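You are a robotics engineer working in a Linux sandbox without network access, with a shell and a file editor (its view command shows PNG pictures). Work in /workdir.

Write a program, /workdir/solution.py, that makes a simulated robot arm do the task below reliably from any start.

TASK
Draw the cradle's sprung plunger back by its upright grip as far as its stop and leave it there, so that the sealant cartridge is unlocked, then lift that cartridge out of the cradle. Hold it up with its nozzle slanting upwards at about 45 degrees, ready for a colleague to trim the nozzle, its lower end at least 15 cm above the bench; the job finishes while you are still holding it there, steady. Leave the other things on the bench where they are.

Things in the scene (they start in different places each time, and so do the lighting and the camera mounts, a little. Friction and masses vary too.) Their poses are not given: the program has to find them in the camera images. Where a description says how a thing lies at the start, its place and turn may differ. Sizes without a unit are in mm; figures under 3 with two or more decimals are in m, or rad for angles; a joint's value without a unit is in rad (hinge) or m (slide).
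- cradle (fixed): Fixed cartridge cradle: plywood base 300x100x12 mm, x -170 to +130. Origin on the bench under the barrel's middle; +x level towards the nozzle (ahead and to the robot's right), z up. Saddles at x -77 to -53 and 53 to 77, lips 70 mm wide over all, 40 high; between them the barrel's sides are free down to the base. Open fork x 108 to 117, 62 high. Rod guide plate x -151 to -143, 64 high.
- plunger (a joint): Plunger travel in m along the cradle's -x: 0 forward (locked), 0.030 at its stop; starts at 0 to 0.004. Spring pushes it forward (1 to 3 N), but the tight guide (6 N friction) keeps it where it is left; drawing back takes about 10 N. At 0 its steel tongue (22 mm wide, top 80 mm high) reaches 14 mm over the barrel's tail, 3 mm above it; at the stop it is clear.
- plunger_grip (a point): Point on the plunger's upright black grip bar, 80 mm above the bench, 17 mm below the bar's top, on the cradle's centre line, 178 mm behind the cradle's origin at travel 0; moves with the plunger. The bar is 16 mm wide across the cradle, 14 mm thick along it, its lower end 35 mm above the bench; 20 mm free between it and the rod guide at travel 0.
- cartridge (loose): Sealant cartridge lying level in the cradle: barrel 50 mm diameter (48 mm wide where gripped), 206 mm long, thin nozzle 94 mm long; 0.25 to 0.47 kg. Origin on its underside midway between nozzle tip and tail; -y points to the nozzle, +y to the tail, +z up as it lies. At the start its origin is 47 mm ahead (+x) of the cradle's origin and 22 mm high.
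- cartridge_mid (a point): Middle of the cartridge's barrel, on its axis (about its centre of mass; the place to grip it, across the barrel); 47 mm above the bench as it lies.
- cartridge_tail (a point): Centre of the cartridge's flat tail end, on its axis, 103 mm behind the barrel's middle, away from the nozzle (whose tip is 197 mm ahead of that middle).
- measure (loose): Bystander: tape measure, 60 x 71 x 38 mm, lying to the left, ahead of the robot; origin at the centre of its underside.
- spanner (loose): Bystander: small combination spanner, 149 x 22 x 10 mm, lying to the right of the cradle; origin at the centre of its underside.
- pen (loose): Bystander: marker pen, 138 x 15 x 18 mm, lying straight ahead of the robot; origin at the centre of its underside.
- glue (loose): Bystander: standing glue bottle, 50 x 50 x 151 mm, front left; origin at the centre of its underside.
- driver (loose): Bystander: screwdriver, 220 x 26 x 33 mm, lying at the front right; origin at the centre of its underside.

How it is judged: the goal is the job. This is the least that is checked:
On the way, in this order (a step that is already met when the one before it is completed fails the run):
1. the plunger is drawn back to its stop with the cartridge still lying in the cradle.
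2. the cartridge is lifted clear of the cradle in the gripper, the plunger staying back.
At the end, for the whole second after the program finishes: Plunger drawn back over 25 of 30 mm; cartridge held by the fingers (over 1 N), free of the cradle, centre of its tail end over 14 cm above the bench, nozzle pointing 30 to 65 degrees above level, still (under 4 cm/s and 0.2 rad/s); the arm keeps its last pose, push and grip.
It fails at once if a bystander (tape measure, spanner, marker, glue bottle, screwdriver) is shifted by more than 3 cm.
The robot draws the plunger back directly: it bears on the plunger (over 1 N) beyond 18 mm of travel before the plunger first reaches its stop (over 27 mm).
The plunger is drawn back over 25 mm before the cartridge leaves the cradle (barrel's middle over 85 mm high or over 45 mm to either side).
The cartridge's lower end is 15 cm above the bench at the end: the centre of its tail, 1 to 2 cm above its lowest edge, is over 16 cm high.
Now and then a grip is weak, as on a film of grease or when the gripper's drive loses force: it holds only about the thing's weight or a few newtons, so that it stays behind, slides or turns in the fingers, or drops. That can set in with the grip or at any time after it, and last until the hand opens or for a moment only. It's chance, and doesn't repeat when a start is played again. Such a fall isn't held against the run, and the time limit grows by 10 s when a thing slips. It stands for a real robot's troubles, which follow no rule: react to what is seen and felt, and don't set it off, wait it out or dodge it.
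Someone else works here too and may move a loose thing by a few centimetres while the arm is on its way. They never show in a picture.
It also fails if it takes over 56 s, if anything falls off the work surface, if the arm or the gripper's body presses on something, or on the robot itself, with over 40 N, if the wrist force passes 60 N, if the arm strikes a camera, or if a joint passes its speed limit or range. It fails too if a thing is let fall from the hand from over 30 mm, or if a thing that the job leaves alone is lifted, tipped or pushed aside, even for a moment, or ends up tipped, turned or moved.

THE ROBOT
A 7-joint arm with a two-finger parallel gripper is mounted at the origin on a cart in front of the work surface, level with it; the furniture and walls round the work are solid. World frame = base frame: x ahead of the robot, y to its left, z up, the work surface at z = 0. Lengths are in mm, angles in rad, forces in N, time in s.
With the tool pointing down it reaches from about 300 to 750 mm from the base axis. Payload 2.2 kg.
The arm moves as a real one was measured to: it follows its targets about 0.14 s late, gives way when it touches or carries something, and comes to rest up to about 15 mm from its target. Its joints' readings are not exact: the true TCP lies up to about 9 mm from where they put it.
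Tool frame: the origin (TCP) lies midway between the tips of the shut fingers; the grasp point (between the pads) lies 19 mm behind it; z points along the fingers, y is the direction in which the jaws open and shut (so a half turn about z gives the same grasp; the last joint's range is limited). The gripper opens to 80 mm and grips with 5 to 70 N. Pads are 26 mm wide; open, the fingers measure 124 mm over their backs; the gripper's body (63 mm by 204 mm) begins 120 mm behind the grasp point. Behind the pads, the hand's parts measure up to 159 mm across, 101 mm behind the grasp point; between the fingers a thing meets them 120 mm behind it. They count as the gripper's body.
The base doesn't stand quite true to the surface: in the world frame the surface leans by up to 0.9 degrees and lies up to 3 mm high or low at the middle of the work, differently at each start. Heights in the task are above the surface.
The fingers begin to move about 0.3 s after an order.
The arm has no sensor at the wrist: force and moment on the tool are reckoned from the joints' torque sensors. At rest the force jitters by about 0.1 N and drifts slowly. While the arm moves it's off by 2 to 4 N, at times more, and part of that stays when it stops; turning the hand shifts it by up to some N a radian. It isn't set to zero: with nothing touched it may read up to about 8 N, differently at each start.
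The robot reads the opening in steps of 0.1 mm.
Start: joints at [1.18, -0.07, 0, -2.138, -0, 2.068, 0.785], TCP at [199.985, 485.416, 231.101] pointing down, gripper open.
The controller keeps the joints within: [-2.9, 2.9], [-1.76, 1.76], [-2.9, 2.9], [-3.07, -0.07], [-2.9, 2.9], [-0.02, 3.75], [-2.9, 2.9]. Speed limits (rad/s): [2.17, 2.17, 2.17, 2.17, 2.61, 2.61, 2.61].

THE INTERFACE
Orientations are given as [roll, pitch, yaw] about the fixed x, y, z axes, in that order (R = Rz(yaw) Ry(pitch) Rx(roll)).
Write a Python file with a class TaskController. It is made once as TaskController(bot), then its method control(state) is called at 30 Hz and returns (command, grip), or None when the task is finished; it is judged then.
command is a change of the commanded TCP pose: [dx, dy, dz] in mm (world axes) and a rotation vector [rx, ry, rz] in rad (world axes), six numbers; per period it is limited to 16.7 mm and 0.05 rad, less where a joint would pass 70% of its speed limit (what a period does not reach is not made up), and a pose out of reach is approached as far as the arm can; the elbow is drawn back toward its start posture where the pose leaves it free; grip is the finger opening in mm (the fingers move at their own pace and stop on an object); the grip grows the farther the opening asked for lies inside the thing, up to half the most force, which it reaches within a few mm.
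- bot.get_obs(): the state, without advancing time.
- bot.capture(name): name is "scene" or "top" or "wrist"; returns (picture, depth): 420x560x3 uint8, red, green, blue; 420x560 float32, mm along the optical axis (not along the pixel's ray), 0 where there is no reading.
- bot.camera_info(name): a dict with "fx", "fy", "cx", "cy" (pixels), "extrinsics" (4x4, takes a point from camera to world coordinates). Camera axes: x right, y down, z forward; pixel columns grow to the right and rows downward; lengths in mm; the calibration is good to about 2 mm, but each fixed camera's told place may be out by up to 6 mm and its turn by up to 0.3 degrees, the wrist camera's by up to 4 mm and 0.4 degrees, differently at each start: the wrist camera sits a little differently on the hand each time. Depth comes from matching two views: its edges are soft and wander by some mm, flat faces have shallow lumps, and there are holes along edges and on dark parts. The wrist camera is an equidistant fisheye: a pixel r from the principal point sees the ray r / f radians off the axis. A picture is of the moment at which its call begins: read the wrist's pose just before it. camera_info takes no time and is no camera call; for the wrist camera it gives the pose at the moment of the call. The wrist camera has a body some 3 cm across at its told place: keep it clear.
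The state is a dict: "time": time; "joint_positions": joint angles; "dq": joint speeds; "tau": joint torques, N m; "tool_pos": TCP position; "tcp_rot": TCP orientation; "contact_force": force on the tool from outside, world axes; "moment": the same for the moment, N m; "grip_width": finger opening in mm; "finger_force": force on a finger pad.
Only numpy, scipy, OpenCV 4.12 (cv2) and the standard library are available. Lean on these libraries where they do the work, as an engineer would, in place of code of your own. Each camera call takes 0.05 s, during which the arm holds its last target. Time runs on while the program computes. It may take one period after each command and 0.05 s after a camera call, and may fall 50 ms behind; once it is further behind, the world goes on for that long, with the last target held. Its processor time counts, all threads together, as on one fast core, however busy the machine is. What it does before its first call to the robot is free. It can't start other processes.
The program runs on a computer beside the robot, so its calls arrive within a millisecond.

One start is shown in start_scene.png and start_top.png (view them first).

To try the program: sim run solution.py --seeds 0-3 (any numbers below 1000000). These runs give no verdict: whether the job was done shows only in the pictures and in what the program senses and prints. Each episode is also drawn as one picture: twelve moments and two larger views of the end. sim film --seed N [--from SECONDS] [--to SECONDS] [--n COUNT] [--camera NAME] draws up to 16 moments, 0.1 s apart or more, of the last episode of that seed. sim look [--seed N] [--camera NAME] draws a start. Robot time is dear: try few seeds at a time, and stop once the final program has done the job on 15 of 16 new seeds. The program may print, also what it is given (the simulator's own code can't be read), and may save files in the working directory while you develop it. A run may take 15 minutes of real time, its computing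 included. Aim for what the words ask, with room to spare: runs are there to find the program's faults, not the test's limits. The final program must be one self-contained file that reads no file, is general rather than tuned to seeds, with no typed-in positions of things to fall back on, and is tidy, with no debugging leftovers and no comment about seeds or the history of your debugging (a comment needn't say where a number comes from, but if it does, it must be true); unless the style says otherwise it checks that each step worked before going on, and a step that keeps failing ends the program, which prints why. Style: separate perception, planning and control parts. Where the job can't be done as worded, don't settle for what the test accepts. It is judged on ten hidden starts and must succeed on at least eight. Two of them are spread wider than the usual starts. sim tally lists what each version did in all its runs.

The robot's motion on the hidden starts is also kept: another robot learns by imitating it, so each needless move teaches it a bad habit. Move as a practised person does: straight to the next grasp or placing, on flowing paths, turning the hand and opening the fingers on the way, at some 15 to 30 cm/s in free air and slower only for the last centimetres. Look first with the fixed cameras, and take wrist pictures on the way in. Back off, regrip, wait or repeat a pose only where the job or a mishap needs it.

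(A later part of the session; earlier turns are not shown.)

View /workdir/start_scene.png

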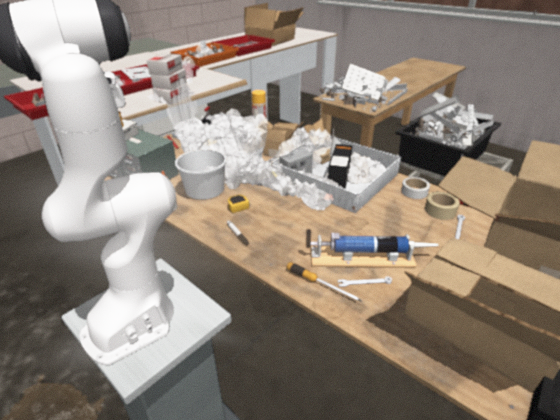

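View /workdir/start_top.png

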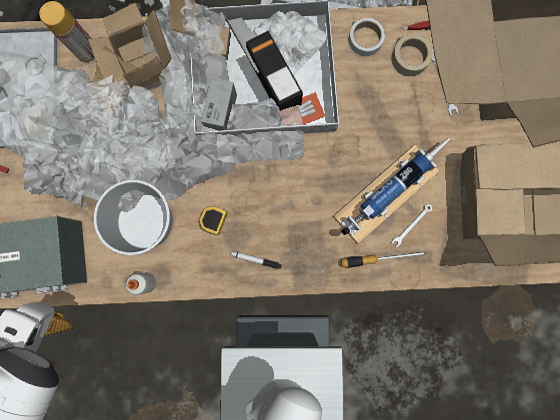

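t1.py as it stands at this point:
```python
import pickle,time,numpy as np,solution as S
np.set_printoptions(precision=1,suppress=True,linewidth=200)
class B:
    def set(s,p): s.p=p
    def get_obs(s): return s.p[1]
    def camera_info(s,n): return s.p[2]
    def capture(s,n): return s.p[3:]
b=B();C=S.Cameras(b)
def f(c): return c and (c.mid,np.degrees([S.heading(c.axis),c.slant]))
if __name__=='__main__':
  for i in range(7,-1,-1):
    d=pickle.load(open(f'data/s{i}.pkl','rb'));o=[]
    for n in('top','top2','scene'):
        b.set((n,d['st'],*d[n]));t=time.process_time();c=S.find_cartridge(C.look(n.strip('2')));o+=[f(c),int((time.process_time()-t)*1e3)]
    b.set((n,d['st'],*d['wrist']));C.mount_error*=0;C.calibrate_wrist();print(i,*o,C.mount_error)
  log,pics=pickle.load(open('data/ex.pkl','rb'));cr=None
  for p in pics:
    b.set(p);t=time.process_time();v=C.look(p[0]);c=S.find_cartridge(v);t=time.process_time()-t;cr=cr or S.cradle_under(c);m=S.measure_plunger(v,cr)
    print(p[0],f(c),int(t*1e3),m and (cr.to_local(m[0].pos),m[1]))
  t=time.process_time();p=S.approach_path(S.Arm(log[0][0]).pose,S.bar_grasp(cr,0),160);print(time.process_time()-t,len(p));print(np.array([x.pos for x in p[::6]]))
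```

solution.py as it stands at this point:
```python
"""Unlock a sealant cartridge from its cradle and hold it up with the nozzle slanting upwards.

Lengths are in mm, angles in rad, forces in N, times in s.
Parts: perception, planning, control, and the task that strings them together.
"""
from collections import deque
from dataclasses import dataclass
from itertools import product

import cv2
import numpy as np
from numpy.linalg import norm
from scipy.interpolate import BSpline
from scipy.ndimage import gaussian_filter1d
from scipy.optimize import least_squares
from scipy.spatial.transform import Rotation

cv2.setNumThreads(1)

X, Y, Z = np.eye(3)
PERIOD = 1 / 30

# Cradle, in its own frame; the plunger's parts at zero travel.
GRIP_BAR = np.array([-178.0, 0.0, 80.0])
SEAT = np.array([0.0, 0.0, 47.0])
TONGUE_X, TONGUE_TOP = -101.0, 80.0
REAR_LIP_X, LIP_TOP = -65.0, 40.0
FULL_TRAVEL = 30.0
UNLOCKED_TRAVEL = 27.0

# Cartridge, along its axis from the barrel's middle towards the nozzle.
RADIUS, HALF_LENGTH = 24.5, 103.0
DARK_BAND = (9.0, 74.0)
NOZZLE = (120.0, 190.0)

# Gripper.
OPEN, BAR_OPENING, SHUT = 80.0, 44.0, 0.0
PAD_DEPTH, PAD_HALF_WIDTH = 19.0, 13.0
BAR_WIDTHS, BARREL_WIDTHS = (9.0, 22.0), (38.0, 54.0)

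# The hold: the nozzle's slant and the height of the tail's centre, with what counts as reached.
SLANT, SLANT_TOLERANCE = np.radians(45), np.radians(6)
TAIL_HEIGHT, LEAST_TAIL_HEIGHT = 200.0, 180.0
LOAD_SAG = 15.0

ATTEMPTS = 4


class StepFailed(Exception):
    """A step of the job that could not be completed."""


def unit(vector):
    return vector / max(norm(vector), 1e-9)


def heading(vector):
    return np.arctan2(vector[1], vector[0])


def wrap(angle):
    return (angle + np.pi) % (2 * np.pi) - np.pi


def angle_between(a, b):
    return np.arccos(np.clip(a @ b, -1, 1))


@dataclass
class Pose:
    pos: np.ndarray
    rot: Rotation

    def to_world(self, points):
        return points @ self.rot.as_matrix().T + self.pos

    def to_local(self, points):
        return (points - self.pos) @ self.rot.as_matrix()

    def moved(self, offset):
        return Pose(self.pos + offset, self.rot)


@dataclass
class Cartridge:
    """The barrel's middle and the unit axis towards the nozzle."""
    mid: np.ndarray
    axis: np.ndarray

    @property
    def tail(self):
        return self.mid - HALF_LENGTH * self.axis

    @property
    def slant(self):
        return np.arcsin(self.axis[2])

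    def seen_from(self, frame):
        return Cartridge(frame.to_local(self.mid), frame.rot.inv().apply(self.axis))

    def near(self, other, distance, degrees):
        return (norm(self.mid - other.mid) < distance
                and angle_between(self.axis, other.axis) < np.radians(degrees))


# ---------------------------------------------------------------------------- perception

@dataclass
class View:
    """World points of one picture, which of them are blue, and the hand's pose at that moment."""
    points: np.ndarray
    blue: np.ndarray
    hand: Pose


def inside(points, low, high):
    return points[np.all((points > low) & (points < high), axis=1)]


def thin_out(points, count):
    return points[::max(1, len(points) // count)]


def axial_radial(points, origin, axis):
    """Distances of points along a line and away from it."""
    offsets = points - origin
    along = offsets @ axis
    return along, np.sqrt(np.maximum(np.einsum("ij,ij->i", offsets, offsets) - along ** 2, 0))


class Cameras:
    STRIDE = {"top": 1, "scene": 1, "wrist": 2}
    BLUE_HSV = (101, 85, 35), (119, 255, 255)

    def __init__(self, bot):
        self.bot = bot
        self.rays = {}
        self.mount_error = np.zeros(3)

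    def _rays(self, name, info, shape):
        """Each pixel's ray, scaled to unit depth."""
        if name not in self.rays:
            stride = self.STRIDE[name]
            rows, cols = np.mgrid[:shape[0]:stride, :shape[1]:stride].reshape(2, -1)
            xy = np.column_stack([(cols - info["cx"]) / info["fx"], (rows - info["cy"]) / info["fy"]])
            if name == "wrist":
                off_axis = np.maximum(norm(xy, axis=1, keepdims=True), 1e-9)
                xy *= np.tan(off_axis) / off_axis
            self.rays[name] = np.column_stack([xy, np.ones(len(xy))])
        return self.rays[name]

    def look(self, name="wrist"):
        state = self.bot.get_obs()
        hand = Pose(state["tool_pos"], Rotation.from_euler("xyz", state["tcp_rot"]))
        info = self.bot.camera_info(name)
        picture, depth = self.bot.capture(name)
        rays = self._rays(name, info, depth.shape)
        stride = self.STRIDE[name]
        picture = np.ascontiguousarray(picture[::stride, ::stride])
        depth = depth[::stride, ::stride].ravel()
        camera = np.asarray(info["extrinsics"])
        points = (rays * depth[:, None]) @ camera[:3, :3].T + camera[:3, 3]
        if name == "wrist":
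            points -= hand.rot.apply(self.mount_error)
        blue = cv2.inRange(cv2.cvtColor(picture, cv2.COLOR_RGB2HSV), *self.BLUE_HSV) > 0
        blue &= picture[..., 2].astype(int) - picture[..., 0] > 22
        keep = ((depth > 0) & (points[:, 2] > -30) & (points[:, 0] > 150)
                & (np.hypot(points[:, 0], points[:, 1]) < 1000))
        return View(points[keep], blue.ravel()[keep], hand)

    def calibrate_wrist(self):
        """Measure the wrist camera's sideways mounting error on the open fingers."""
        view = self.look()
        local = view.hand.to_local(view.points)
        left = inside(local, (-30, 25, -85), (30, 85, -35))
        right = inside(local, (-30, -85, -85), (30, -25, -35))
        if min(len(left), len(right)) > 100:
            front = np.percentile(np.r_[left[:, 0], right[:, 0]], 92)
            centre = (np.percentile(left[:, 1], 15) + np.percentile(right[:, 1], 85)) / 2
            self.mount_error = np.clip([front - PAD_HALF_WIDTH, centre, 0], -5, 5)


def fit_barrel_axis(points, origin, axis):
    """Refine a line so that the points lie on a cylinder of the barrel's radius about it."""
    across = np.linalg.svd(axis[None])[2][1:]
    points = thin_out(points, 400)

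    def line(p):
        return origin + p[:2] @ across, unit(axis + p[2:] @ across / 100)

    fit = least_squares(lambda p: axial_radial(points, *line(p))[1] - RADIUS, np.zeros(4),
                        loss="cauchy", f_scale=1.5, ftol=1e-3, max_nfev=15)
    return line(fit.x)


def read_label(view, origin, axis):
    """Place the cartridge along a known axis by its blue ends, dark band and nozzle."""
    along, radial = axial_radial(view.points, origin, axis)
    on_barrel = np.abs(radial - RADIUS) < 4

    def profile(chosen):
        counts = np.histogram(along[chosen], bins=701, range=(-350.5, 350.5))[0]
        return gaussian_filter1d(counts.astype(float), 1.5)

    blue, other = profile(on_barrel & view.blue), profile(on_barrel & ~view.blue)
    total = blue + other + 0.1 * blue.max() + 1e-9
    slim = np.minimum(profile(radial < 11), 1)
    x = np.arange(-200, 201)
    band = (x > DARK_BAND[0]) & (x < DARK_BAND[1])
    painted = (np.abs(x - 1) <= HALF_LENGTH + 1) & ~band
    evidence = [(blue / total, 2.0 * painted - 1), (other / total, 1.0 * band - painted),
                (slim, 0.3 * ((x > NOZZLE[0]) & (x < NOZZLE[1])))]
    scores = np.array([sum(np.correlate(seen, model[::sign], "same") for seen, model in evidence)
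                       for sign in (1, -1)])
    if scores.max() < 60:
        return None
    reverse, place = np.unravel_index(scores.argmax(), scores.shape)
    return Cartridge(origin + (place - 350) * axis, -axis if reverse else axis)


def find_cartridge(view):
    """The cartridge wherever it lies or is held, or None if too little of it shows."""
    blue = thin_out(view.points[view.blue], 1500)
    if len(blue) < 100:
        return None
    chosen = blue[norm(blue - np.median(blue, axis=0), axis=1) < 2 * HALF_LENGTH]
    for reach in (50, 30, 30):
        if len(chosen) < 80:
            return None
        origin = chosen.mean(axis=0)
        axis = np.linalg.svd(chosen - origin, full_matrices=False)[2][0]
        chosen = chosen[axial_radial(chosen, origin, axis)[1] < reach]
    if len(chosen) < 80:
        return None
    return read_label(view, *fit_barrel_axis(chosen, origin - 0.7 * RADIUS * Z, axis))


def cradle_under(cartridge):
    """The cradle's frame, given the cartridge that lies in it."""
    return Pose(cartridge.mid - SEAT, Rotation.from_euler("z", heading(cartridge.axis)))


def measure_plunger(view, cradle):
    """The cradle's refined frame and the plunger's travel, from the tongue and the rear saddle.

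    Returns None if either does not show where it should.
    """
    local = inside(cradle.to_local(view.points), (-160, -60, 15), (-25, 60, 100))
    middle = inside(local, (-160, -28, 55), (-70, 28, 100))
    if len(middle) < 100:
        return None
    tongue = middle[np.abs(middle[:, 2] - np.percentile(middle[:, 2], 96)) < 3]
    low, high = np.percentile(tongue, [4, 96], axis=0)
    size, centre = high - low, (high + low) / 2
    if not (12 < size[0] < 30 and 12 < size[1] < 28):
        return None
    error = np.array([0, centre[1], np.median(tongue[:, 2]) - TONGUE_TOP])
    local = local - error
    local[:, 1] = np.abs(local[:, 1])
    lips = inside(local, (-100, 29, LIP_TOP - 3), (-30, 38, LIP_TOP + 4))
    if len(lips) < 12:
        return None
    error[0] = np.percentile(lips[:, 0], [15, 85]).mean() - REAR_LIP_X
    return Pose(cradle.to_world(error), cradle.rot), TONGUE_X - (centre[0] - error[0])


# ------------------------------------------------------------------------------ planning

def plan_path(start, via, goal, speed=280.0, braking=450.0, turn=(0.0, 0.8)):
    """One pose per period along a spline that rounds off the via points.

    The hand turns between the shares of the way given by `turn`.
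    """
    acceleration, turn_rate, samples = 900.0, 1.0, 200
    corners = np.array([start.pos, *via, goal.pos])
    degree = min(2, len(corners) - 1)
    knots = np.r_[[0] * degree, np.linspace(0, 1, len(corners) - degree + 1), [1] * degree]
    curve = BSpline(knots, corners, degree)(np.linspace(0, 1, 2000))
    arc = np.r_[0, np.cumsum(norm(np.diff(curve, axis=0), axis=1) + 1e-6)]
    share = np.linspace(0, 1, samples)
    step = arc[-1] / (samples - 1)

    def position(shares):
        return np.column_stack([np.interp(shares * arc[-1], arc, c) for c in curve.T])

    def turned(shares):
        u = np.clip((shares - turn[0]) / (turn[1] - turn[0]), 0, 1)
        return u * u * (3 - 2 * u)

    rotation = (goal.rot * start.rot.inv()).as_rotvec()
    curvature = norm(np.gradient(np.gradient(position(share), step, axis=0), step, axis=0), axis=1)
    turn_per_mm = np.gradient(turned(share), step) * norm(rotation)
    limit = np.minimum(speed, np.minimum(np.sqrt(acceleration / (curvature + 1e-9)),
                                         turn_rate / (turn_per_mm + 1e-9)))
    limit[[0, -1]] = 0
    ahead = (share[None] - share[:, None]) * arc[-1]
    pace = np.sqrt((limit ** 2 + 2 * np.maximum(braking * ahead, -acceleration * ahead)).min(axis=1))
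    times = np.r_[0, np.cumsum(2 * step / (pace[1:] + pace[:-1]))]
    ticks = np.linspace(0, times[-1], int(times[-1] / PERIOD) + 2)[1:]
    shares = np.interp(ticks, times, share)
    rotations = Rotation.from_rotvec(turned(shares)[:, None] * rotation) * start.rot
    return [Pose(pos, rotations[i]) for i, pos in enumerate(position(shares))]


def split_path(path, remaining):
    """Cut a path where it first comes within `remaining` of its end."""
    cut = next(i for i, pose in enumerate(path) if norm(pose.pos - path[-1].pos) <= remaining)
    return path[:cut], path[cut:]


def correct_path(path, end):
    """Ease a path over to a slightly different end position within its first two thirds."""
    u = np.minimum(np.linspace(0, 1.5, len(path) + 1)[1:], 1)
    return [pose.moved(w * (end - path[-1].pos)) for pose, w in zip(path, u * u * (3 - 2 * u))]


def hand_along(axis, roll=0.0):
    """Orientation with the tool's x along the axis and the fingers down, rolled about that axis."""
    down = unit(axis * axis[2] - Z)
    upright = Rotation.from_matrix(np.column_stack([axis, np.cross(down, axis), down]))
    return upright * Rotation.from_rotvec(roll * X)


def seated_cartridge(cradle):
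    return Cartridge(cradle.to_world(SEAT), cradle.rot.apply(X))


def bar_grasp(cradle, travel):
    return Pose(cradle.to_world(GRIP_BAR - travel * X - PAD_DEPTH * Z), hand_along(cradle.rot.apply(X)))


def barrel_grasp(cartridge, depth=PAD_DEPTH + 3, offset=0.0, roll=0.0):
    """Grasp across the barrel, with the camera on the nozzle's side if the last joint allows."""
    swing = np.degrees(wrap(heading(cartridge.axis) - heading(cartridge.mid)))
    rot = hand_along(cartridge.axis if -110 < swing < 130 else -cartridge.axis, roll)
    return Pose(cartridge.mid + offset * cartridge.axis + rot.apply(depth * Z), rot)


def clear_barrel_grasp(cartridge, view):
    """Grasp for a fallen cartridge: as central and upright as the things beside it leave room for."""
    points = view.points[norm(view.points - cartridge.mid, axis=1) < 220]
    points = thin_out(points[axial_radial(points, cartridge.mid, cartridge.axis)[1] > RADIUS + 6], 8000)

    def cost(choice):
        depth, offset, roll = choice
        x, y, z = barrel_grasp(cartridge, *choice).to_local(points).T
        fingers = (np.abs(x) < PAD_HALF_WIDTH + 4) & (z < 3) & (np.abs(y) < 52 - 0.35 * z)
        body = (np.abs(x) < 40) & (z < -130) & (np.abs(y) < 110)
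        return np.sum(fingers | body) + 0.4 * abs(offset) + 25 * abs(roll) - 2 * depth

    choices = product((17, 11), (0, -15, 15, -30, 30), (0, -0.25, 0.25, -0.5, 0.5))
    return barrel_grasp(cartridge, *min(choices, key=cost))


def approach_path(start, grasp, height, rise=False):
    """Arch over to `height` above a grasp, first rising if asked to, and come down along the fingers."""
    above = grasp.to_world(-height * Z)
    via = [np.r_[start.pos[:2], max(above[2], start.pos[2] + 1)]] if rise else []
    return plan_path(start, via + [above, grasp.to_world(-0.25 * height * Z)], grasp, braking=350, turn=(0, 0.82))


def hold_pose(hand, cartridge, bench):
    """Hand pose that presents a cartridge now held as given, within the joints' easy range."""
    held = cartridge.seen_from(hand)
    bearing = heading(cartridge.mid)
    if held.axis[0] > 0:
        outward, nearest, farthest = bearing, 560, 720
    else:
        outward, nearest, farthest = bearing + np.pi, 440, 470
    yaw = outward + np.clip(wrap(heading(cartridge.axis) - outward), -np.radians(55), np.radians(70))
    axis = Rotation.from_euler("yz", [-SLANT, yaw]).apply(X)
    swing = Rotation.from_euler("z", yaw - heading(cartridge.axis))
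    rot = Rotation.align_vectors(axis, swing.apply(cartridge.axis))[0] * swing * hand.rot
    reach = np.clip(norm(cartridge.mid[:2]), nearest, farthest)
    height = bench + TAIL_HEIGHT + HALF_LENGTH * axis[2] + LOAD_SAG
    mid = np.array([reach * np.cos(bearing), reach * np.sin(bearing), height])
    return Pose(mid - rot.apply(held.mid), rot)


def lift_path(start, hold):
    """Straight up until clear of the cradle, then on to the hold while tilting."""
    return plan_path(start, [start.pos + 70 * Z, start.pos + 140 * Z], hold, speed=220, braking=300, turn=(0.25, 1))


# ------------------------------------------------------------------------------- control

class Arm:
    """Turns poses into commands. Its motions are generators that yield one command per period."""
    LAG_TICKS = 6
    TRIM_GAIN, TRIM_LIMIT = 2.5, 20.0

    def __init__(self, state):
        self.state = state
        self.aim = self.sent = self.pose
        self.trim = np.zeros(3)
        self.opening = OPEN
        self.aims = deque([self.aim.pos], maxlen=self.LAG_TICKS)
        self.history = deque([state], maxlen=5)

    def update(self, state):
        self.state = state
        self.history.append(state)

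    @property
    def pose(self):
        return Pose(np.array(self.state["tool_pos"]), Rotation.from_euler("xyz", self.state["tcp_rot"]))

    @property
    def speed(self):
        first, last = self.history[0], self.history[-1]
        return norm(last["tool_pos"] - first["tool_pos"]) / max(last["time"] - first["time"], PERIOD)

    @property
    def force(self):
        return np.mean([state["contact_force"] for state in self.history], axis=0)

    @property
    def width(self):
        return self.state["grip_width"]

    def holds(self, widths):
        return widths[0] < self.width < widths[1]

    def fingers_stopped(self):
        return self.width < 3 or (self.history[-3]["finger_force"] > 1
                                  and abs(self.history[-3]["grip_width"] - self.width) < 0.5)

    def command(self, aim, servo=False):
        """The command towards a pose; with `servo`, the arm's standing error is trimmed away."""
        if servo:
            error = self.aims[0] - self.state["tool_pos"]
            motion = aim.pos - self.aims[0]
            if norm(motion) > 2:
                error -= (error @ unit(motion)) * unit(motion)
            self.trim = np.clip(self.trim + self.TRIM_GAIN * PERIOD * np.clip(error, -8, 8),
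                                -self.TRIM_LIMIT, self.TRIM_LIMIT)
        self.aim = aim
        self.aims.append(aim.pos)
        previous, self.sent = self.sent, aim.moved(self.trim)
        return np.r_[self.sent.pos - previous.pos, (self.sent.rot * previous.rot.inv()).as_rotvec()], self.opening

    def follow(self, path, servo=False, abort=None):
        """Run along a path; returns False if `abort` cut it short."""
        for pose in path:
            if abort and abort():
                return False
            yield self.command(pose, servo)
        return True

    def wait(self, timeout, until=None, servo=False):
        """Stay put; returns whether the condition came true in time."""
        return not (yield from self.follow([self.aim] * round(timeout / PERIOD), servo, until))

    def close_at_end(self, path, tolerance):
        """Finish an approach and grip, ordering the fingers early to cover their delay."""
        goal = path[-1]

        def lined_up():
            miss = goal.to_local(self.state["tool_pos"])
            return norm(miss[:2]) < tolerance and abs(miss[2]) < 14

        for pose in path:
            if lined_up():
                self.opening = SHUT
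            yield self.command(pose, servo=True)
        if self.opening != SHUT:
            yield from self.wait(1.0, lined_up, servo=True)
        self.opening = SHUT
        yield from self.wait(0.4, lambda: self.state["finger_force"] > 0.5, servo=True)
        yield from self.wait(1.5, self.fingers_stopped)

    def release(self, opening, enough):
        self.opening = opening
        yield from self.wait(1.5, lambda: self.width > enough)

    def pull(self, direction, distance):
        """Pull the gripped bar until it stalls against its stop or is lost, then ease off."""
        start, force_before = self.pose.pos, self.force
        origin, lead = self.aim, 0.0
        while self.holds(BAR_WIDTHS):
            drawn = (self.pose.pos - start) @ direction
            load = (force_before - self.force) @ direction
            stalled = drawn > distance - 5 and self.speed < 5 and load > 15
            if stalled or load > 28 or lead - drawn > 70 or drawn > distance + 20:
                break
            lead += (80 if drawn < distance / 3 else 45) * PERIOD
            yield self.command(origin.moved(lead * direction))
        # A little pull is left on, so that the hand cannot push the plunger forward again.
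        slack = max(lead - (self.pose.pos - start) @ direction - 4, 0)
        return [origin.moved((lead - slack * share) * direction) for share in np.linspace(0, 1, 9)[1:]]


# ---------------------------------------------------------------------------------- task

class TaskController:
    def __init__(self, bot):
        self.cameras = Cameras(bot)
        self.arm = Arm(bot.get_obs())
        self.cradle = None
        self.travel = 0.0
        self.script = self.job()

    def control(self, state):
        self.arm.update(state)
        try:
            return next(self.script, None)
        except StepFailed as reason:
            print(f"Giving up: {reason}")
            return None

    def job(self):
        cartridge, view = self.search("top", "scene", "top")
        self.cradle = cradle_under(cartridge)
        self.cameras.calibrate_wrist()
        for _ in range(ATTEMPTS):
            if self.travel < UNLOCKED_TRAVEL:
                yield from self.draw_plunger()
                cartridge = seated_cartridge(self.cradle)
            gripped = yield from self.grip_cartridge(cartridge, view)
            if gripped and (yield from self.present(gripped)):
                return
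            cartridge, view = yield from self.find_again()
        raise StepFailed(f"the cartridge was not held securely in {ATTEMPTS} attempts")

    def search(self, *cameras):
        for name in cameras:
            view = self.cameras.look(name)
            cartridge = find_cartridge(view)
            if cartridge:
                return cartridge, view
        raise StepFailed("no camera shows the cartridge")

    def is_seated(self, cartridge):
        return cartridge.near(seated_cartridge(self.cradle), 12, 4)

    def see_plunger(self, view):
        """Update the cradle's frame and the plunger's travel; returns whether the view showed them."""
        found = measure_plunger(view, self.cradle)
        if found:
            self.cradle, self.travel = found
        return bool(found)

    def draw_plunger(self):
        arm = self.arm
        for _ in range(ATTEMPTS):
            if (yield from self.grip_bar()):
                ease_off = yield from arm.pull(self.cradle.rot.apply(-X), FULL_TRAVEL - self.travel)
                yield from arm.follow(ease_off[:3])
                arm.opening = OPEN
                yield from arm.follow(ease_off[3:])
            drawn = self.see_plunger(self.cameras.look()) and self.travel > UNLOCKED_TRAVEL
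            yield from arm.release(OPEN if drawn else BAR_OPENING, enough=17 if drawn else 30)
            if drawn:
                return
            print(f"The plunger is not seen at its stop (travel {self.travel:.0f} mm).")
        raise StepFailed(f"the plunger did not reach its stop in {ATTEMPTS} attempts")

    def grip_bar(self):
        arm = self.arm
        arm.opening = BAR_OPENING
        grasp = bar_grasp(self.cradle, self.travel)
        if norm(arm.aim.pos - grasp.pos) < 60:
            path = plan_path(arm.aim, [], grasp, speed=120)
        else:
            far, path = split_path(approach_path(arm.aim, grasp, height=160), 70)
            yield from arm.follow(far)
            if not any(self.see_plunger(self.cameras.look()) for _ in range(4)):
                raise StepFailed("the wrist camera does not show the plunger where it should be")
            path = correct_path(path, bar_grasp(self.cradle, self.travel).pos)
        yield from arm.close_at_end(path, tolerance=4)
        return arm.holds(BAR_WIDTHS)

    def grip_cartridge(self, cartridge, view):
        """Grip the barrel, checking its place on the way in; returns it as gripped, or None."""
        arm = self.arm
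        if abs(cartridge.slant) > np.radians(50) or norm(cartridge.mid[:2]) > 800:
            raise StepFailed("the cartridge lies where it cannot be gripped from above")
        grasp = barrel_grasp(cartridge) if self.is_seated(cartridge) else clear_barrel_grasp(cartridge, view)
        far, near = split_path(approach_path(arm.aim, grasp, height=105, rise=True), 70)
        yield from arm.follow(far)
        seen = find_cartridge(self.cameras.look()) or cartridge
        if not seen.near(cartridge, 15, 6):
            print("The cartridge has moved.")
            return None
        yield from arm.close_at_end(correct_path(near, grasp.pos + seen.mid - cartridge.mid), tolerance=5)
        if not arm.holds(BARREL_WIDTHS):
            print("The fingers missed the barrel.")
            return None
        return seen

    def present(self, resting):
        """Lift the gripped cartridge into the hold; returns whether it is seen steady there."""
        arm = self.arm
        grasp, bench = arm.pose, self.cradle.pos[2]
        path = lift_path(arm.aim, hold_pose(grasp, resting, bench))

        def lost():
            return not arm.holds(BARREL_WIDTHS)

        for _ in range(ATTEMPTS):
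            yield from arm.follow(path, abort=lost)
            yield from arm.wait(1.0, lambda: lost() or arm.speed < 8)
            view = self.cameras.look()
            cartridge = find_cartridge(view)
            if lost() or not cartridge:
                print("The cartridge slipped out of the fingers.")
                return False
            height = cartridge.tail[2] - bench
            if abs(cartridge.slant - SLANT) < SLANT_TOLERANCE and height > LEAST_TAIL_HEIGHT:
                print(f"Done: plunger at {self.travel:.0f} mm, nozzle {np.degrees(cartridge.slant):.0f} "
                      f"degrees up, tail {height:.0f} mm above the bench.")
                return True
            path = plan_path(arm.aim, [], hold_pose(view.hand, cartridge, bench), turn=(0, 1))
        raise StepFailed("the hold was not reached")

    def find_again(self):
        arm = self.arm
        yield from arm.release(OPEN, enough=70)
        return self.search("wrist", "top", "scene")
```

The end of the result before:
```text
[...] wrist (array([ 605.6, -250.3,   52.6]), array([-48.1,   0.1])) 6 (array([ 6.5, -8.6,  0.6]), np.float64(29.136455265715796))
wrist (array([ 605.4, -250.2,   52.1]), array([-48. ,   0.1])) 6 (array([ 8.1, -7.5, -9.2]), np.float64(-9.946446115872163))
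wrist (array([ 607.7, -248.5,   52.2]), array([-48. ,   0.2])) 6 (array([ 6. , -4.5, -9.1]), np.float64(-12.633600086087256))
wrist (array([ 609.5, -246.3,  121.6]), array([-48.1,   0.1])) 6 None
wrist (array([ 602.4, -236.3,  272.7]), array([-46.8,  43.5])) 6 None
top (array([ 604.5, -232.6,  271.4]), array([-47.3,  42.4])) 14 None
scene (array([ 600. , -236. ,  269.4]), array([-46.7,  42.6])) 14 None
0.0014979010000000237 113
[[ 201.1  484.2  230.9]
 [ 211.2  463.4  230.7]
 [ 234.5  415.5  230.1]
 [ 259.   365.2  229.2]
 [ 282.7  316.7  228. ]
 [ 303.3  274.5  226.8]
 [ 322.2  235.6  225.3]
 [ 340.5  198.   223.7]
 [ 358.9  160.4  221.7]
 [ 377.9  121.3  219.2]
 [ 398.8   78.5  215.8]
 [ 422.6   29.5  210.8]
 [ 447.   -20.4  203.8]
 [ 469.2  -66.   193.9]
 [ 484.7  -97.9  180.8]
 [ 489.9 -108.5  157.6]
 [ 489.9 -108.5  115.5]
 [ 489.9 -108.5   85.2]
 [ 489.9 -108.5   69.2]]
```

```bash
cd /workdir; python3 - <<'E'
s=open('solution.py').read()
s=s.replace("TONGUE_X, TONGUE_TOP = -101.0","TONGUE_X, TONGUE_TOP = -100.0")
s=s.replace("cradle.to_local(view.points), (-160","cradle.to_local(view.points[~view.blue]), (-160")
s=s.replace("""    return Pose(cradle.to_world(error), cradle.rot), TONGUE_X - (centre[0] - error[0])
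""","""    travel = TONGUE_X - (centre[0] - error[0])
    if not -4 < travel < FULL_TRAVEL + 5:
        return None
    return Pose(cradle.to_world(error), cradle.rot), travel
""")
s=s.replace("scores.max() < 60","scores.max() < 105")
s=s.replace("braking=450.0, turn=(0.0, 0.8)):","braking=450.0, turn=(0.0, 1.0), turn_rate=0.75):").replace("acceleration, turn_rate, samples = 900.0, 1.0, 200","acceleration, samples = 900.0, 200")
s=s.replace("braking=350, turn=(0, 0.82))","braking=350,\n                     turn=(0, 0.82), turn_rate=1.25)").replace("height=160), 70)","height=160), 95)")
open('solution.py','w').write(s)
E
sed 's/^    if scores.max() < /    print("score",scores.max(1))\n&/' solution.py > sdbg.py; sed 's/solution as S/sdbg as S/' t1.py > t1d.py; python3 t1d.py | grep score | tr '\n' ' '
cat solution.py devtail.py > dev.py; sim run dev.py --seeds 1-6
```

```text
score [ 55.1 149.1] score [ 52.4 146.9] score [140.1  45.9] score [ 48.3 146.3] score [ 53.  144.6] score [ 66.4 147.4] score [ 46.3 138.3] score [ 46.3 137.6] score [ 61.5 156.8] score [ 60.4 155.3] score [ 67.5 152.5] score [134.5  35.8] score [ 58.9 157.6] score [ 62.8 157.8] score [ 52.2 153.1] score [ 61.  147.5] score [ 53.4 150.7] score [ 53.  142.4] score [ 50.2 146.8] score [ 54.5 142.9] score [ 65.9 151. ] score [ 61.8 153.8] score [ 61.  152.9] score [ 54.5 149.5] score [ 61.8 153.8] score [96.4 81.1] score [83.7 67.6] score [66.1 52.2] score [55.6 38.8] score [40.2 58.9] score [ 77.6 137.5] score [ 57.9 166.5] score [ 38.  151.3] score [ 38.8 151.3] score [ 43.1 151.1] score [ 43.8 151.2] score [ 83.6 118.9] score [ 66.6 147.4] seed 1: ran (12.07 s)
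  peaks (forces smoothed over 0.04 s; joint_speed as a share of its limit): {'wrist_N': 15.9, 'joint_speed': 0.48}
  printed:
    0.00 cart [ 553.8 -255.6   43.4] yaw -19.7 slant -0.9 inhand [-549.9  609.5  187.6] [57.2  0.9]
    3.03 plunger (array([  8.1, -10.1,   7. ]), 0.9, array([-198.4,   20.5,  166.9]))
    5.78 plunger (array([-1.3,  0.8,  0.1]), 28.4, array([-204.6,    0.2,   62.6]))
    7.20 cart [ 558.9 -269.9   49.7] yaw -19.8 slant -0.4 inhand [26.3  1.6 72.7] [0.1 1.3]
    10.72 cart [ 569.8 -271.9  274.7] yaw -19.9 slant 43.6 inhand [ -3.2  -0.2 -22. ] [-0.1 -0.1]
    Done: plunger at 28 mm, nozzle 44 degrees up, tail 200 mm above the bench.
    /workdir/data/r_4152_13824.pkl t 10.7 q [-0.29, -0.1, -0.09, -2.48, 0.5, 3.14, 0.25] mount [-1.6 -3.3  0. ] w 45.349000000000004 35.0
seed 2: ran (12.07 s)
  peaks (forces smoothed over 0.04 s; joint_speed as a share of its limit): {'wrist_N': 15.69, 'joint_speed': 0.65}
  printed:
    0.00 cart [ 632.6 -191.3   49.6] yaw -41.7 slant 0.2 inhand [-460.5  657.7  181.5] [54.1 -0.2]
    2.77 plunger (array([  4.5, -10.8,  -2.6]), 1.8, array([-197.7,    8.9,  176.4]))
    5.55 plunger (array([-2.7,  1.2, -0.1]), 29.3, array([-205.7,   -0.9,   60.8]))
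    7.00 cart [ 629.4 -202.    46.7] yaw -41.0 slant 0.3 inhand [23.4 -6.1 70. ] [-1.1  0.8]
    10.72 cart [ 644.3 -197.9  275.8] yaw -40.7 slant 43.9 inhand [ -3.3   0.1 -21.8] [-0.8 -0.2]
    Done: plunger at 29 mm, nozzle 44 degrees up, tail 205 mm above the bench.
    /workdir/data/r_3806_14091.pkl t 10.7 q [-0.09, 0.03, -0.19, -2.21, -1.02, 2.78, 2.12] mount [-3.1 -0.2  0. ] w 45.551 34.8
seed 3: ran (12.37 s)
  peaks (forces smoothed over 0.04 s; joint_speed as a share of its limit): {'wrist_N': 16.37, 'joint_speed': 0.42}
  printed:
    0.00 cart [ 571.9 -299.9   48.6] yaw -78.5 slant 0.2 inhand [-584.   643.1  182.4] [32.  -0.2]
    3.20 plunger (array([ 1.3, -0.3,  0.4]), 1.1, array([-190.7,  -11.1,  172.6]))
    6.05 plunger (array([-2.1,  0. , -0.2]), 29.6, array([-206.6,   -0.5,   59.5]))
    7.50 cart [ 570.8 -302.1   49. ] yaw -78.6 slant 0.4 inhand [19.2 -7.7 69.7] [-0.2  0.7]
    11.02 cart [ 586.1 -303.1  277.3] yaw -78.1 slant 43.4 inhand [ -0.5  -0.2 -21.7] [-0.3  0.1]
    Done: plunger at 30 mm, nozzle 43 degrees up, tail 205 mm above the bench.
    /workdir/data/r_3787_14009.pkl t 11.0 q [-0.12, 0.11, -0.16, -2.04, -0.93, 2.29, 2.48] mount [ 0.1 -0.5  0. ] w 45.652 34.7
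seed 4: ran (11.87 s)
  peaks (forces smoothed over 0.04 s; joint_speed as a share of its limit): {'wrist_N': 17.73, 'joint_speed': 0.41}
  printed:
    0.00 cart [586.1 -94.6  44.4] yaw -65.1 slant -0.1 inhand [-388.8  577.9  186.6] [42.1  0.2]
    2.70 plunger (array([9. , 4.6, 5. ]), 0.8, array([-195.1,  -14.9,  169.7]))
    5.55 plunger (array([-2.3, -1.1, -0.3]), 28.7, array([-206. ,   -1.5,   59.4]))
    7.00 cart [ 593.3 -102.5   49.1] yaw -64.3 slant 0.3 inhand [20.2 -8.9 70.1] [-1.2  0.6]
    10.52 cart [606.2 -98.4 274.3] yaw -64.2 slant 43.1 inhand [ -0.7   0.  -21.9] [-0.9  0.2]
    Done: plunger at 29 mm, nozzle 43 degrees up, tail 202 mm above the bench.
    /workdir/data/r_4124_13817.pkl t 10.5 q [0.14, 0.02, -0.07, -2.15, -0.94, 2.22, 2.58] mount [ 0.8 -0.7  0. ] w 45.349000000000004 35.0
seed 5: ran (11.9 s)
  peaks (forces smoothed over 0.04 s; joint_speed as a share of its limit): {'wrist_N': 16.59, 'joint_speed': 0.67}
  printed:
    0.00 cart [ 579.2 -217.9   34.8] yaw -42.4 slant -0.7 inhand [-505.4  618.5  196.2] [53.9  0.7]
    2.77 plunger (array([ 4.9, -2.2,  9.5]), -0.4, array([-198.4,    2.9,  165.4]))
    5.62 plunger (array([-1.5,  1.2,  0.2]), 29.5, array([-205. ,    1.6,   61.8]))
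    7.07 cart [ 580.5 -225.5   43.6] yaw -43.5 slant 0.0 inhand [23.1 -1.5 71. ] [0.8 1.2]
    10.55 cart [ 595.1 -222.3  273.8] yaw -42.9 slant 43.9 inhand [ -3.4  -0.1 -22.4] [0.5 0. ]
    Done: plunger at 30 mm, nozzle 44 degrees up, tail 205 mm above the bench.
    /workdir/data/r_3751_14070.pkl t 10.6 q [-0.25, -0.07, -0.09, -2.33, -1.09, 2.8, 2.15] mount [2.5 0.3 0. ] w 45.551 34.9
seed 6: ran (12.1 s)
  peaks (forces smoothed over 0.04 s; joint_speed as a share of its limit): {'wrist_N': 17.26, 'joint_speed': 0.66}
  printed:
    0.00 cart [ 625.5 -206.2   49. ] yaw -26.6 slant -1.5 inhand [-477.   656.8  182. ] [57.1  1.5]
    2.87 plunger (array([ 1. , -4.2,  4.3]), 2.3, array([-194.3,    8.8,  169.7]))
    5.68 plunger (array([-1.3, -0.4,  0.4]), 29.0, array([-205.1,   -0.4,   61.3]))
    7.13 cart [ 624.7 -211.5   53. ] yaw -26.1 slant -0.3 inhand [24.1 -3.4 69.9] [-0.9  1.2]
    10.75 cart [ 637.4 -210.2  280.6] yaw -25.6 slant 43.7 inhand [ -3.   -0.1 -22.1] [-0.7  0.1]
    Done: plunger at 29 mm, nozzle 44 degrees up, tail 203 mm above the bench.
    /workdir/data/r_3976_14124.pkl t 10.8 q [-0.24, 0.0, -0.14, -2.3, -0.77, 3.04, 1.61] mount [-0.4  0.5  0. ] w 45.349000000000004 35.0
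seed 1 drawn, picture: /workdir/pics/film_15_1.png
seed 2 drawn, picture: /workdir/pics/film_15_2.png
seed 3 drawn, picture: /workdir/pics/film_15_3.png
seed 4 drawn, picture: /workdir/pics/film_15_4.png
seed 5 drawn, picture: /workdir/pics/film_15_5.png
seed 6 drawn, picture: /workdir/pics/film_15_6.png
6 run
```

View /workdir/pics/film_15_3.png

```bash
cd /workdir; cat > lg.py <<'E'
import pickle,numpy as np,sys
from scipy.spatial.transform import Rotation as Ro
np.set_printoptions(precision=1,suppress=True,linewidth=200)
log,pics,o,R=pickle.load(open(sys.argv[1],'rb'));a,b,k=float(sys.argv[2]),float(sys.argv[3]),int(sys.argv[4])
for st,p,tr,g in log[::k]:
    if a<=st['time']<=b: print('%.2f'%st['time'],(p-o)@R,(st['tool_pos']-o)@R,tr@R,'F',st['contact_force']@R,'My %.2f'%(st['moment']@R)[1],int(g),'%.1f %.1f'%(st['grip_width'],st['finger_force']))
E
python3 lg.py data/r_3806_14091.pkl 2.5 20 3
```

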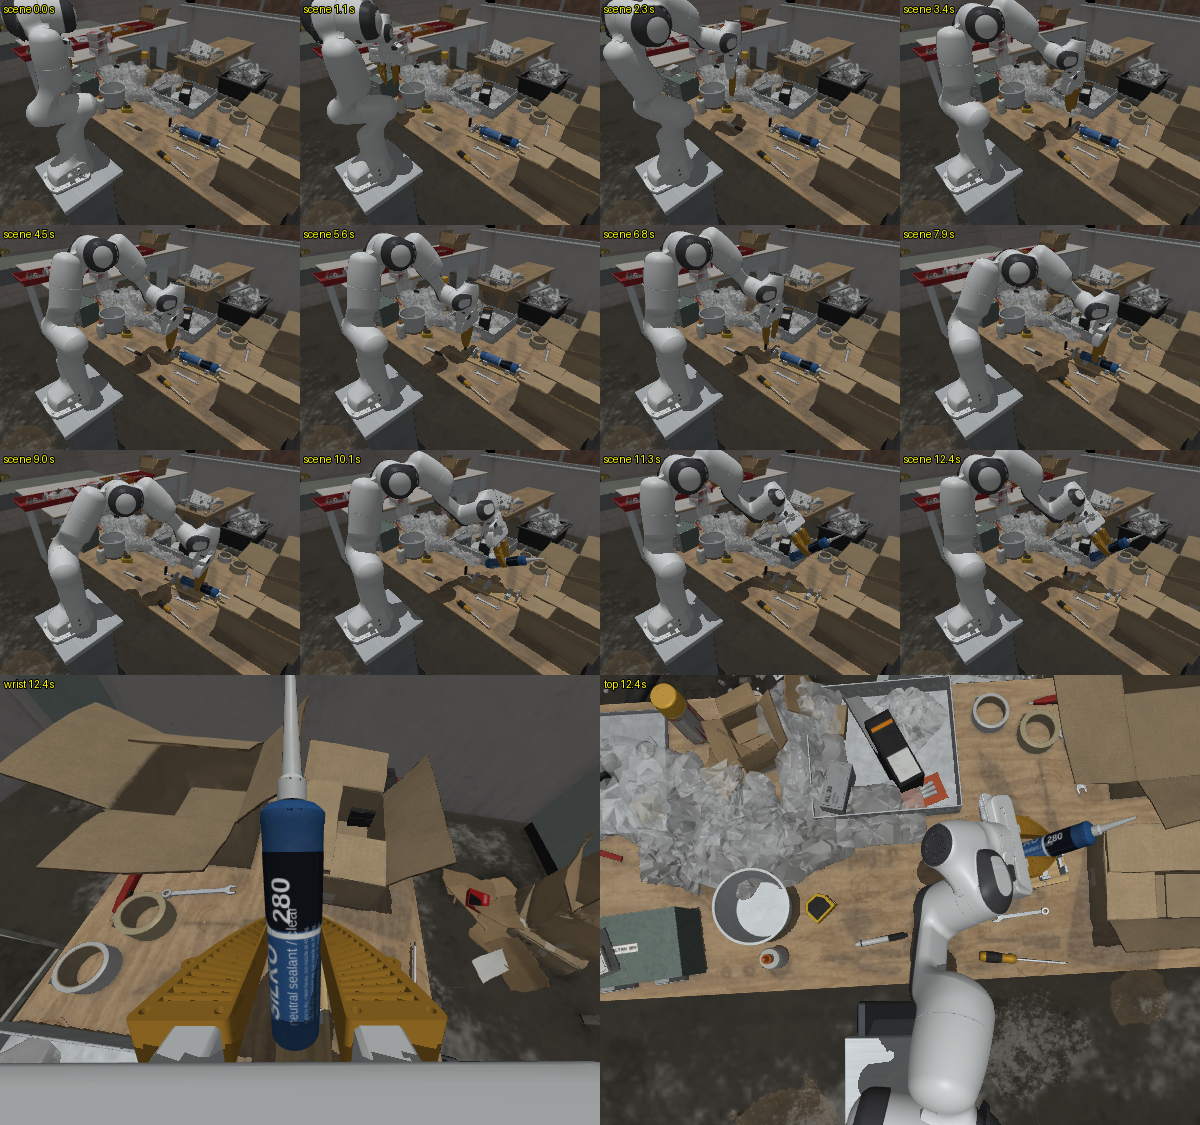

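```text
2.50 [-199.5   16.9  183.7] [-239.5   22.8  195.8] [0. 0. 0.] F [-1.4 -3.6 -2.5] My -0.10 44 44.0 0.0
2.60 [-186.6   12.1  175.8] [-219.4   15.5  189.6] [0. 0. 0.] F [-0.9 -3.8 -0.2] My -0.07 44 44.0 0.0
2.70 [-180.     9.7  165.4] [-203.4   10.3  182.3] [0. 0. 0.] F [-0.4 -3.2  0. ] My -0.06 44 44.0 0.0
2.85 [-179.7    9.2  148.3] [-188.     5.5  168. ] [0.7 1.  0.1] F [-2.1 -4.2 -2.8] My -0.18 44 44.0 0.0
2.95 [-179.2    7.   125.5] [-184.     5.2  157.6] [1.7 2.1 0.1] F [-2.  -3.3 -2.2] My -0.03 44 44.0 0.0
3.05 [-178.4    3.9  105.7] [-180.7    7.7  144.3] [2.2 2.6 0.1] F [-1.9 -4.  -0.4] My -0.04 44 44.0 0.0
3.15 [-177.7    1.    89.4] [-178.6    8.5  125.8] [2.2 2.4 0.1] F [-0.7 -2.1 -0.1] My 0.03 44 44.0 0.0
3.25 [-177.2   -0.9   76.8] [-177.5    6.3  105.3] [2.  1.9 0.2] F [-1.1 -2.7 -1.7] My 0.01 44 44.0 0.0
3.35 [-177.1   -1.2   68.1] [-176.7    2.6   87.2] [1.7 1.4 0.2] F [-0.4 -2.1 -2.3] My 0.04 44 44.0 0.0
3.45 [-177.1   -1.2   63.6] [-176.3   -0.4   73.8] [1.5 1.1 0.3] F [-2.6 -2.5 -2.6] My -0.07 0 44.0 0.0
3.55 [-177.1   -1.2   61.1] [-176.    -1.8   65.7] [1.3 1.2 0.3] F [-1.7 -3.3 -1.5] My -0.02 0 44.0 0.0
3.65 [-177.1   -1.2   61.1] [-176.    -1.7   62. ] [1.  1.4 0.3] F [-1.5 -3.  -1.1] My -0.02 0 44.0 0.0
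3.75 [-177.1   -1.2   61.1] [-176.2   -1.1   61.2] [0.7 1.4 0.4] F [-2.4 -3.7 -0.4] My -0.02 0 44.0 0.0
3.85 [-177.1   -1.2   61.1] [-176.4   -0.4   61.1] [0.5 1.3 0.4] F [-2.5 -3.1  0.3] My -0.03 0 37.8 0.0
3.95 [-177.1   -1.2   61.1] [-176.6   -0.1   60.9] [0.4 1.  0.4] F [-2.2 -3.3  0.2] My -0.02 0 28.3 0.0
4.05 [-177.1   -1.2   61.1] [-176.7    0.    60.8] [0.4 1.  0.4] F [-0.9 -4.7  0.5] My -0.06 0 18.4 1.3
4.15 [-177.1   -1.2   61.1] [-176.4   -1.2   60.6] [0.4 1.  0.4] F [-1.7 -5.5  2. ] My 0.10 0 14.2 35.0
4.25 [-185.1   -1.2   61.1] [-176.5   -1.1   60.5] [0.4 1.  0.4] F [-2.5 -6.   5.1] My 0.24 0 14.2 35.0
4.35 [-193.1   -1.2   61.1] [-176.6   -1.1   60.5] [0.4 1.  0.4] F [ 0.6 -6.4  4.5] My -0.43 0 14.1 35.0
4.45 [-201.1   -1.2   61.1] [-176.7   -1.    60.5] [0.4 1.  0.4] F [ 3.7 -5.1  4.1] My -1.31 0 14.1 34.9
4.55 [-209.1   -1.2   61.1] [-176.8   -0.9   60.5] [0.4 1.  0.4] F [ 6.  -5.7  3.9] My -2.02 0 14.0 35.0
4.65 [-217.1   -1.2   61.1] [-179.3   -0.8   60.5] [0.4 1.  0.4] F [ 7.5 -7.4  1.5] My -2.10 0 13.9 35.0
4.75 [-225.1   -1.2   61.1] [-184.8   -0.8   60.5] [0.4 1.  0.4] F [ 6.7 -6.6 -0.1] My -2.25 0 13.9 35.0
4.85 [-229.6   -1.2   61.1] [-192.    -0.8   60.5] [0.4 1.  0.4] F [ 7.7 -7.5  0.6] My -2.29 0 13.9 35.0
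4.95 [-234.1   -1.2   61.1] [-198.8   -0.9   60.5] [0.4 1.  0.4] F [ 7.6 -7.7 -0.4] My -2.40 0 13.9 35.0
5.05 [-238.6   -1.2   61.1] [-204.2   -0.9   60.5] [0.4 1.  0.4] F [ 7.5 -7.6 -0.9] My -2.50 0 13.9 35.0
5.15 [-243.1   -1.2   61.1] [-206.2   -0.8   60.5] [0.4 1.  0.4] F [11.6 -8.3 -0.2] My -3.39 0 13.9 35.0
5.25 [-247.6   -1.2   61.1] [-206.2   -0.8   60.6] [0.4 1.  0.4] F [13.3 -7.7 -2.7] My -3.96 0 13.8 35.0
5.35 [-233.9   -1.2   61.1] [-206.1   -0.8   60.6] [0.4 1.  0.4] F [12.4 -7.3 -2.4] My -3.94 0 13.8 35.0
5.45 [-220.1   -1.2   61.1] [-205.9   -0.9   60.7] [0.4 1.  0.4] F [ 7.7 -4.7 -1.9] My -2.61 80 13.8 35.0
5.55 [-210.9   -1.2   61.1] [-205.7   -0.9   60.8] [0.4 1.  0.4] F [ 4.2 -2.7 -5.6] My -1.64 80 13.8 35.0
5.70 [-210.9   -1.2   61.1] [-205.6   -0.9   60.8] [0.4 1.  0.4] F [ 3.  -3.2 -2.3] My -1.23 80 14.4 16.9
5.80 [-210.8   -1.2   63.1] [-207.6   -1.6   60.5] [0.4 1.  0.4] F [-2.1 -3.7 -0.5] My 0.01 80 21.6 0.0
5.90 [-210.    -1.1   73.1] [-210.6   -1.6   59.8] [0.4 1.  0.4] F [-3.7 -3.1 -1.4] My -0.02 80 31.2 0.0
6.00 [-204.4   -1.1   90.9] [-211.5   -1.1   61. ] [0.4 1.  0.4] F [-2.8 -2.8 -2.4] My 0.03 80 41.2 0.0
6.10 [-191.    -1.   107.9] [-209.2   -0.2   68.1] [0.4 1.  0.4] F [-3.2 -2.6 -4.4] My 0.07 80 51.2 0.0
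6.20 [-169.    -0.9  120.6] [-201.4    1.2   83. ] [0.4 1.  0.4] F [-1.5 -2.5 -2.5] My 0.15 80 61.2 0.0
6.30 [-142.4   -0.8  127.4] [-186.6    2.3  101.9] [0.4 1.  0.4] F [-1.2 -3.7 -1.9] My 0.18 80 71.2 0.0
6.40 [-115.    -0.6  129.9] [-166.2    1.4  120.4] [0.4 1.  0.4] F [-2.9 -2.4 -0. ] My 0.06 80 78.7 0.0
6.50 [-87.4  -0.5 129.7] [-142.3   -1.4  134.5] [0.4 1.  0.4] F [-3.3 -4.5 -0.5] My 0.01 80 79.8 0.0
6.60 [-60.6  -0.3 127.7] [-116.7   -3.8  141. ] [0.4 1.  0.4] F [-3.6 -4.3 -0.8] My -0.03 80 80.0 0.0
6.70 [-37.1  -0.2 123.5] [-90.3  -5.1 140.8] [0.4 1.  0.4] F [-1.4 -3.2 -1.8] My 0.00 80 80.0 0.0
6.80 [-18.   -0.1 116.4] [-64.5  -5.4 135.8] [0.4 1.  0.4] F [-1.1 -3.  -1.8] My -0.04 80 80.0 0.0
6.90 [ -4.8  -0.  105.7] [-41.2  -5.4 127.4] [0.4 1.  0.4] F [-2.5 -4.3 -3. ] My -0.15 80 80.0 0.0
7.00 [ 0.  -0.  91.8] [-22.   -5.5 116.3] [0.6 1.5 0.6] F [-0.6 -4.9 -0.4] My -0.12 80 80.0 0.0
7.15 [ 0.6 -0.1 73.1] [-7.5 -5.8 96.7] [1.3 2.9 0.8] F [-1.1 -2.5 -0.9] My -0.10 80 80.0 0.0
7.25 [ 1.5 -0.2 56.7] [-4.8 -4.4 83.4] [2.6 4.1 0.9] F [-2.7 -4.2 -0.3] My -0.10 80 80.0 0.0
7.35 [ 2.4 -0.3 43.6] [-3.9 -2.2 68.5] [3.8 4.8 0.9] F [-3.5 -1.5 -1.7] My -0.09 80 80.0 0.0
7.45 [ 2.8 -0.4 34. ] [-3.1 -0.7 53.5] [5.  5.1 1. ] F [-2.8 -3.1 -3.3] My -0.06 80 80.0 0.0
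7.55 [ 2.8 -0.4 27.8] [-1.9 -0.1 40.4] [6.2 5.1 1.1] F [-3.  -5.  -1.3] My -0.06 80 80.0 0.0
7.65 [ 2.8 -0.4 25.4] [-0.3 -0.1 30.8] [7.1 5.  1.1] F [-2.2 -3.6 -3.6] My -0.06 0 80.0 0.0
7.75 [ 2.8 -0.4 24.8] [ 1.2 -0.1 25.1] [7.6 4.9 1.1] F [-1.3 -2.5 -2.6] My -0.02 0 80.0 0.0
7.85 [ 2.8 -0.4 24.8] [ 2.6  0.1 23.3] [7.8 4.8 1.6] F [-2.9 -2.9 -2.4] My -0.09 0 80.0 0.0
7.95 [ 2.8 -0.4 24.8] [ 3.9  0.7 23.9] [7.6 4.6 1.9] F [-1.9 -4.3 -1.3] My -0.03 0 76.7 0.0
8.05 [ 2.8 -0.4 24.8] [ 5.   1.5 24.8] [7.1 4.2 2. ] F [-1.7 -2.1 -1.3] My -0.05 0 67.6 0.0
8.15 [ 2.8 -0.4 24.8] [ 5.2  1.9 25.1] [6.9 4.1 2. ] F [-2.2 -3.1 -0.7] My -0.05 0 57.7 0.0
8.25 [ 2.8 -0.4 24.8] [ 5.1  1.9 25. ] [6.9 4.1 2. ] F [-2.4 -2.9 -1.4] My -0.19 0 47.7 1.0
8.35 [ 2.8 -0.4 25.6] [ 5.2  2.1 25.1] [6.9 4.1 2. ] F [-2.3 -3.8 -1.2] My -0.07 0 45.7 34.8
8.45 [ 2.8 -0.4 32.7] [ 5.3  2.2 25.1] [6.9 4.1 2. ] F [-1.9 -3.3 -1.9] My 0.02 0 45.7 34.8
8.55 [ 2.8 -0.4 49. ] [ 5.5  2.6 25.4] [6.9 4.1 2. ] F [-2.1 -4.1 -5.5] My 0.00 0 45.7 34.8
8.65 [ 2.8 -0.4 70.8] [ 6.4  3.6 28.2] [6.9 4.1 2. ] F [-0.9 -4.8 -5.8] My -0.05 0 45.7 34.8
8.75 [ 2.8 -0.4 92.7] [ 7.3  3.5 38.5] [6.9 4.1 2. ] F [-0.6 -4.6 -8.5] My -0.01 0 45.7 34.8
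8.85 [  2.8  -0.4 113.6] [ 9.4  4.5 57.9] [6.9 4.1 2. ] F [-2.8 -3.1 -4.8] My -0.05 0 45.7 34.8
8.95 [  2.8  -0.4 131.5] [13.7  7.2 82.7] [6.9 4.1 2. ] F [-2.9 -2.7 -6.1] My -0.07 0 45.6 34.8
9.05 [  3.5  -0.3 146.5] [ 21.3   8.6 108.3] [6.9 4.1 2. ] F [-0.7 -2.2 -3.2] My 0.05 0 45.6 34.8
9.15 [  4.6  -0.1 159.6] [ 27.3   8.8 129.9] [6.9 4.1 2. ] F [-0.3 -3.2 -4.5] My 0.15 0 45.6 34.8
9.25 [  5.8   0.1 171.9] [ 29.1   9.7 145.9] [6.9 4.1 2. ] F [-1.2 -2.1 -5.3] My 0.40 0 45.6 34.8
9.35 [  7.1   0.3 183.8] [ 28.6  10.5 158. ] [6.9 4.1 2. ] F [-2.5 -2.2 -3. ] My 0.67 0 45.6 34.8
9.45 [  8.6   0.5 195.8] [ 27.9  10.7 168.6] [6.9 4.1 2. ] F [-1.8 -4.3 -3.5] My 0.94 0 45.6 34.8
9.55 [ 10.2   0.8 208.3] [ 27.8  10.1 179.2] [6.9 4.1 2. ] F [-3.2 -2.9 -4.5] My 1.07 0 45.6 34.8
9.65 [ 12.1   1.1 222. ] [ 28.4   9.1 190.5] [6.9 4.1 2. ] F [-1.2 -2.5 -4.2] My 1.33 0 45.6 34.8
9.75 [ 14.3   1.4 237.4] [ 29.1   8.3 202.8] [6.9 4.1 2. ] F [-3.5 -3.4 -4.1] My 1.42 0 45.6 34.8
9.85 [ 16.2   1.8 250.6] [ 29.4   8.1 216. ] [6.9 4.1 2. ] F [-2.2 -3.4 -6.9] My 1.53 0 45.6 34.8
9.95 [ 17.8   2.  260.9] [ 28.8   8.2 228.8] [6.9 4.1 2. ] F [-3.4 -2.1 -5.1] My 1.68 0 45.6 34.8
10.05 [ 18.9   2.2 268.2] [ 28.7   8.1 240.6] [6.9 4.1 2. ] F [-2.8 -2.3 -5.8] My 1.74 0 45.6 34.8
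10.15 [ 19.6   2.3 272.6] [ 29.5   8.5 250.9] [6.9 4.1 2. ] F [-3.2 -4.6 -6. ] My 1.69 0 45.6 34.8
10.25 [ 19.8   2.3 274.1] [ 30.2   9.  258.2] [6.9 4.1 2. ] F [-2.2 -4.7 -5.8] My 1.68 0 45.6 34.8
10.35 [ 19.8   2.3 274.1] [ 30.4   9.6 262. ] [6.9 4.1 2. ] F [-2.7 -2.8 -5.7] My 1.71 0 45.6 34.8
10.45 [ 19.8   2.3 274.1] [ 30.   10.6 262.8] [6.9 4.1 2. ] F [-1.9 -3.3 -5.6] My 1.77 0 45.6 34.8
10.55 [ 19.8   2.3 274.1] [ 29.4  11.5 262.6] [6.9 4.1 2. ] F [-2.3 -4.4 -5.4] My 1.81 0 45.6 34.8
10.65 [ 19.8   2.3 274.1] [ 28.9  12.3 262.5] [6.9 4.1 2. ] F [-1.9 -3.  -5.5] My 1.82 0 45.6 34.8
```

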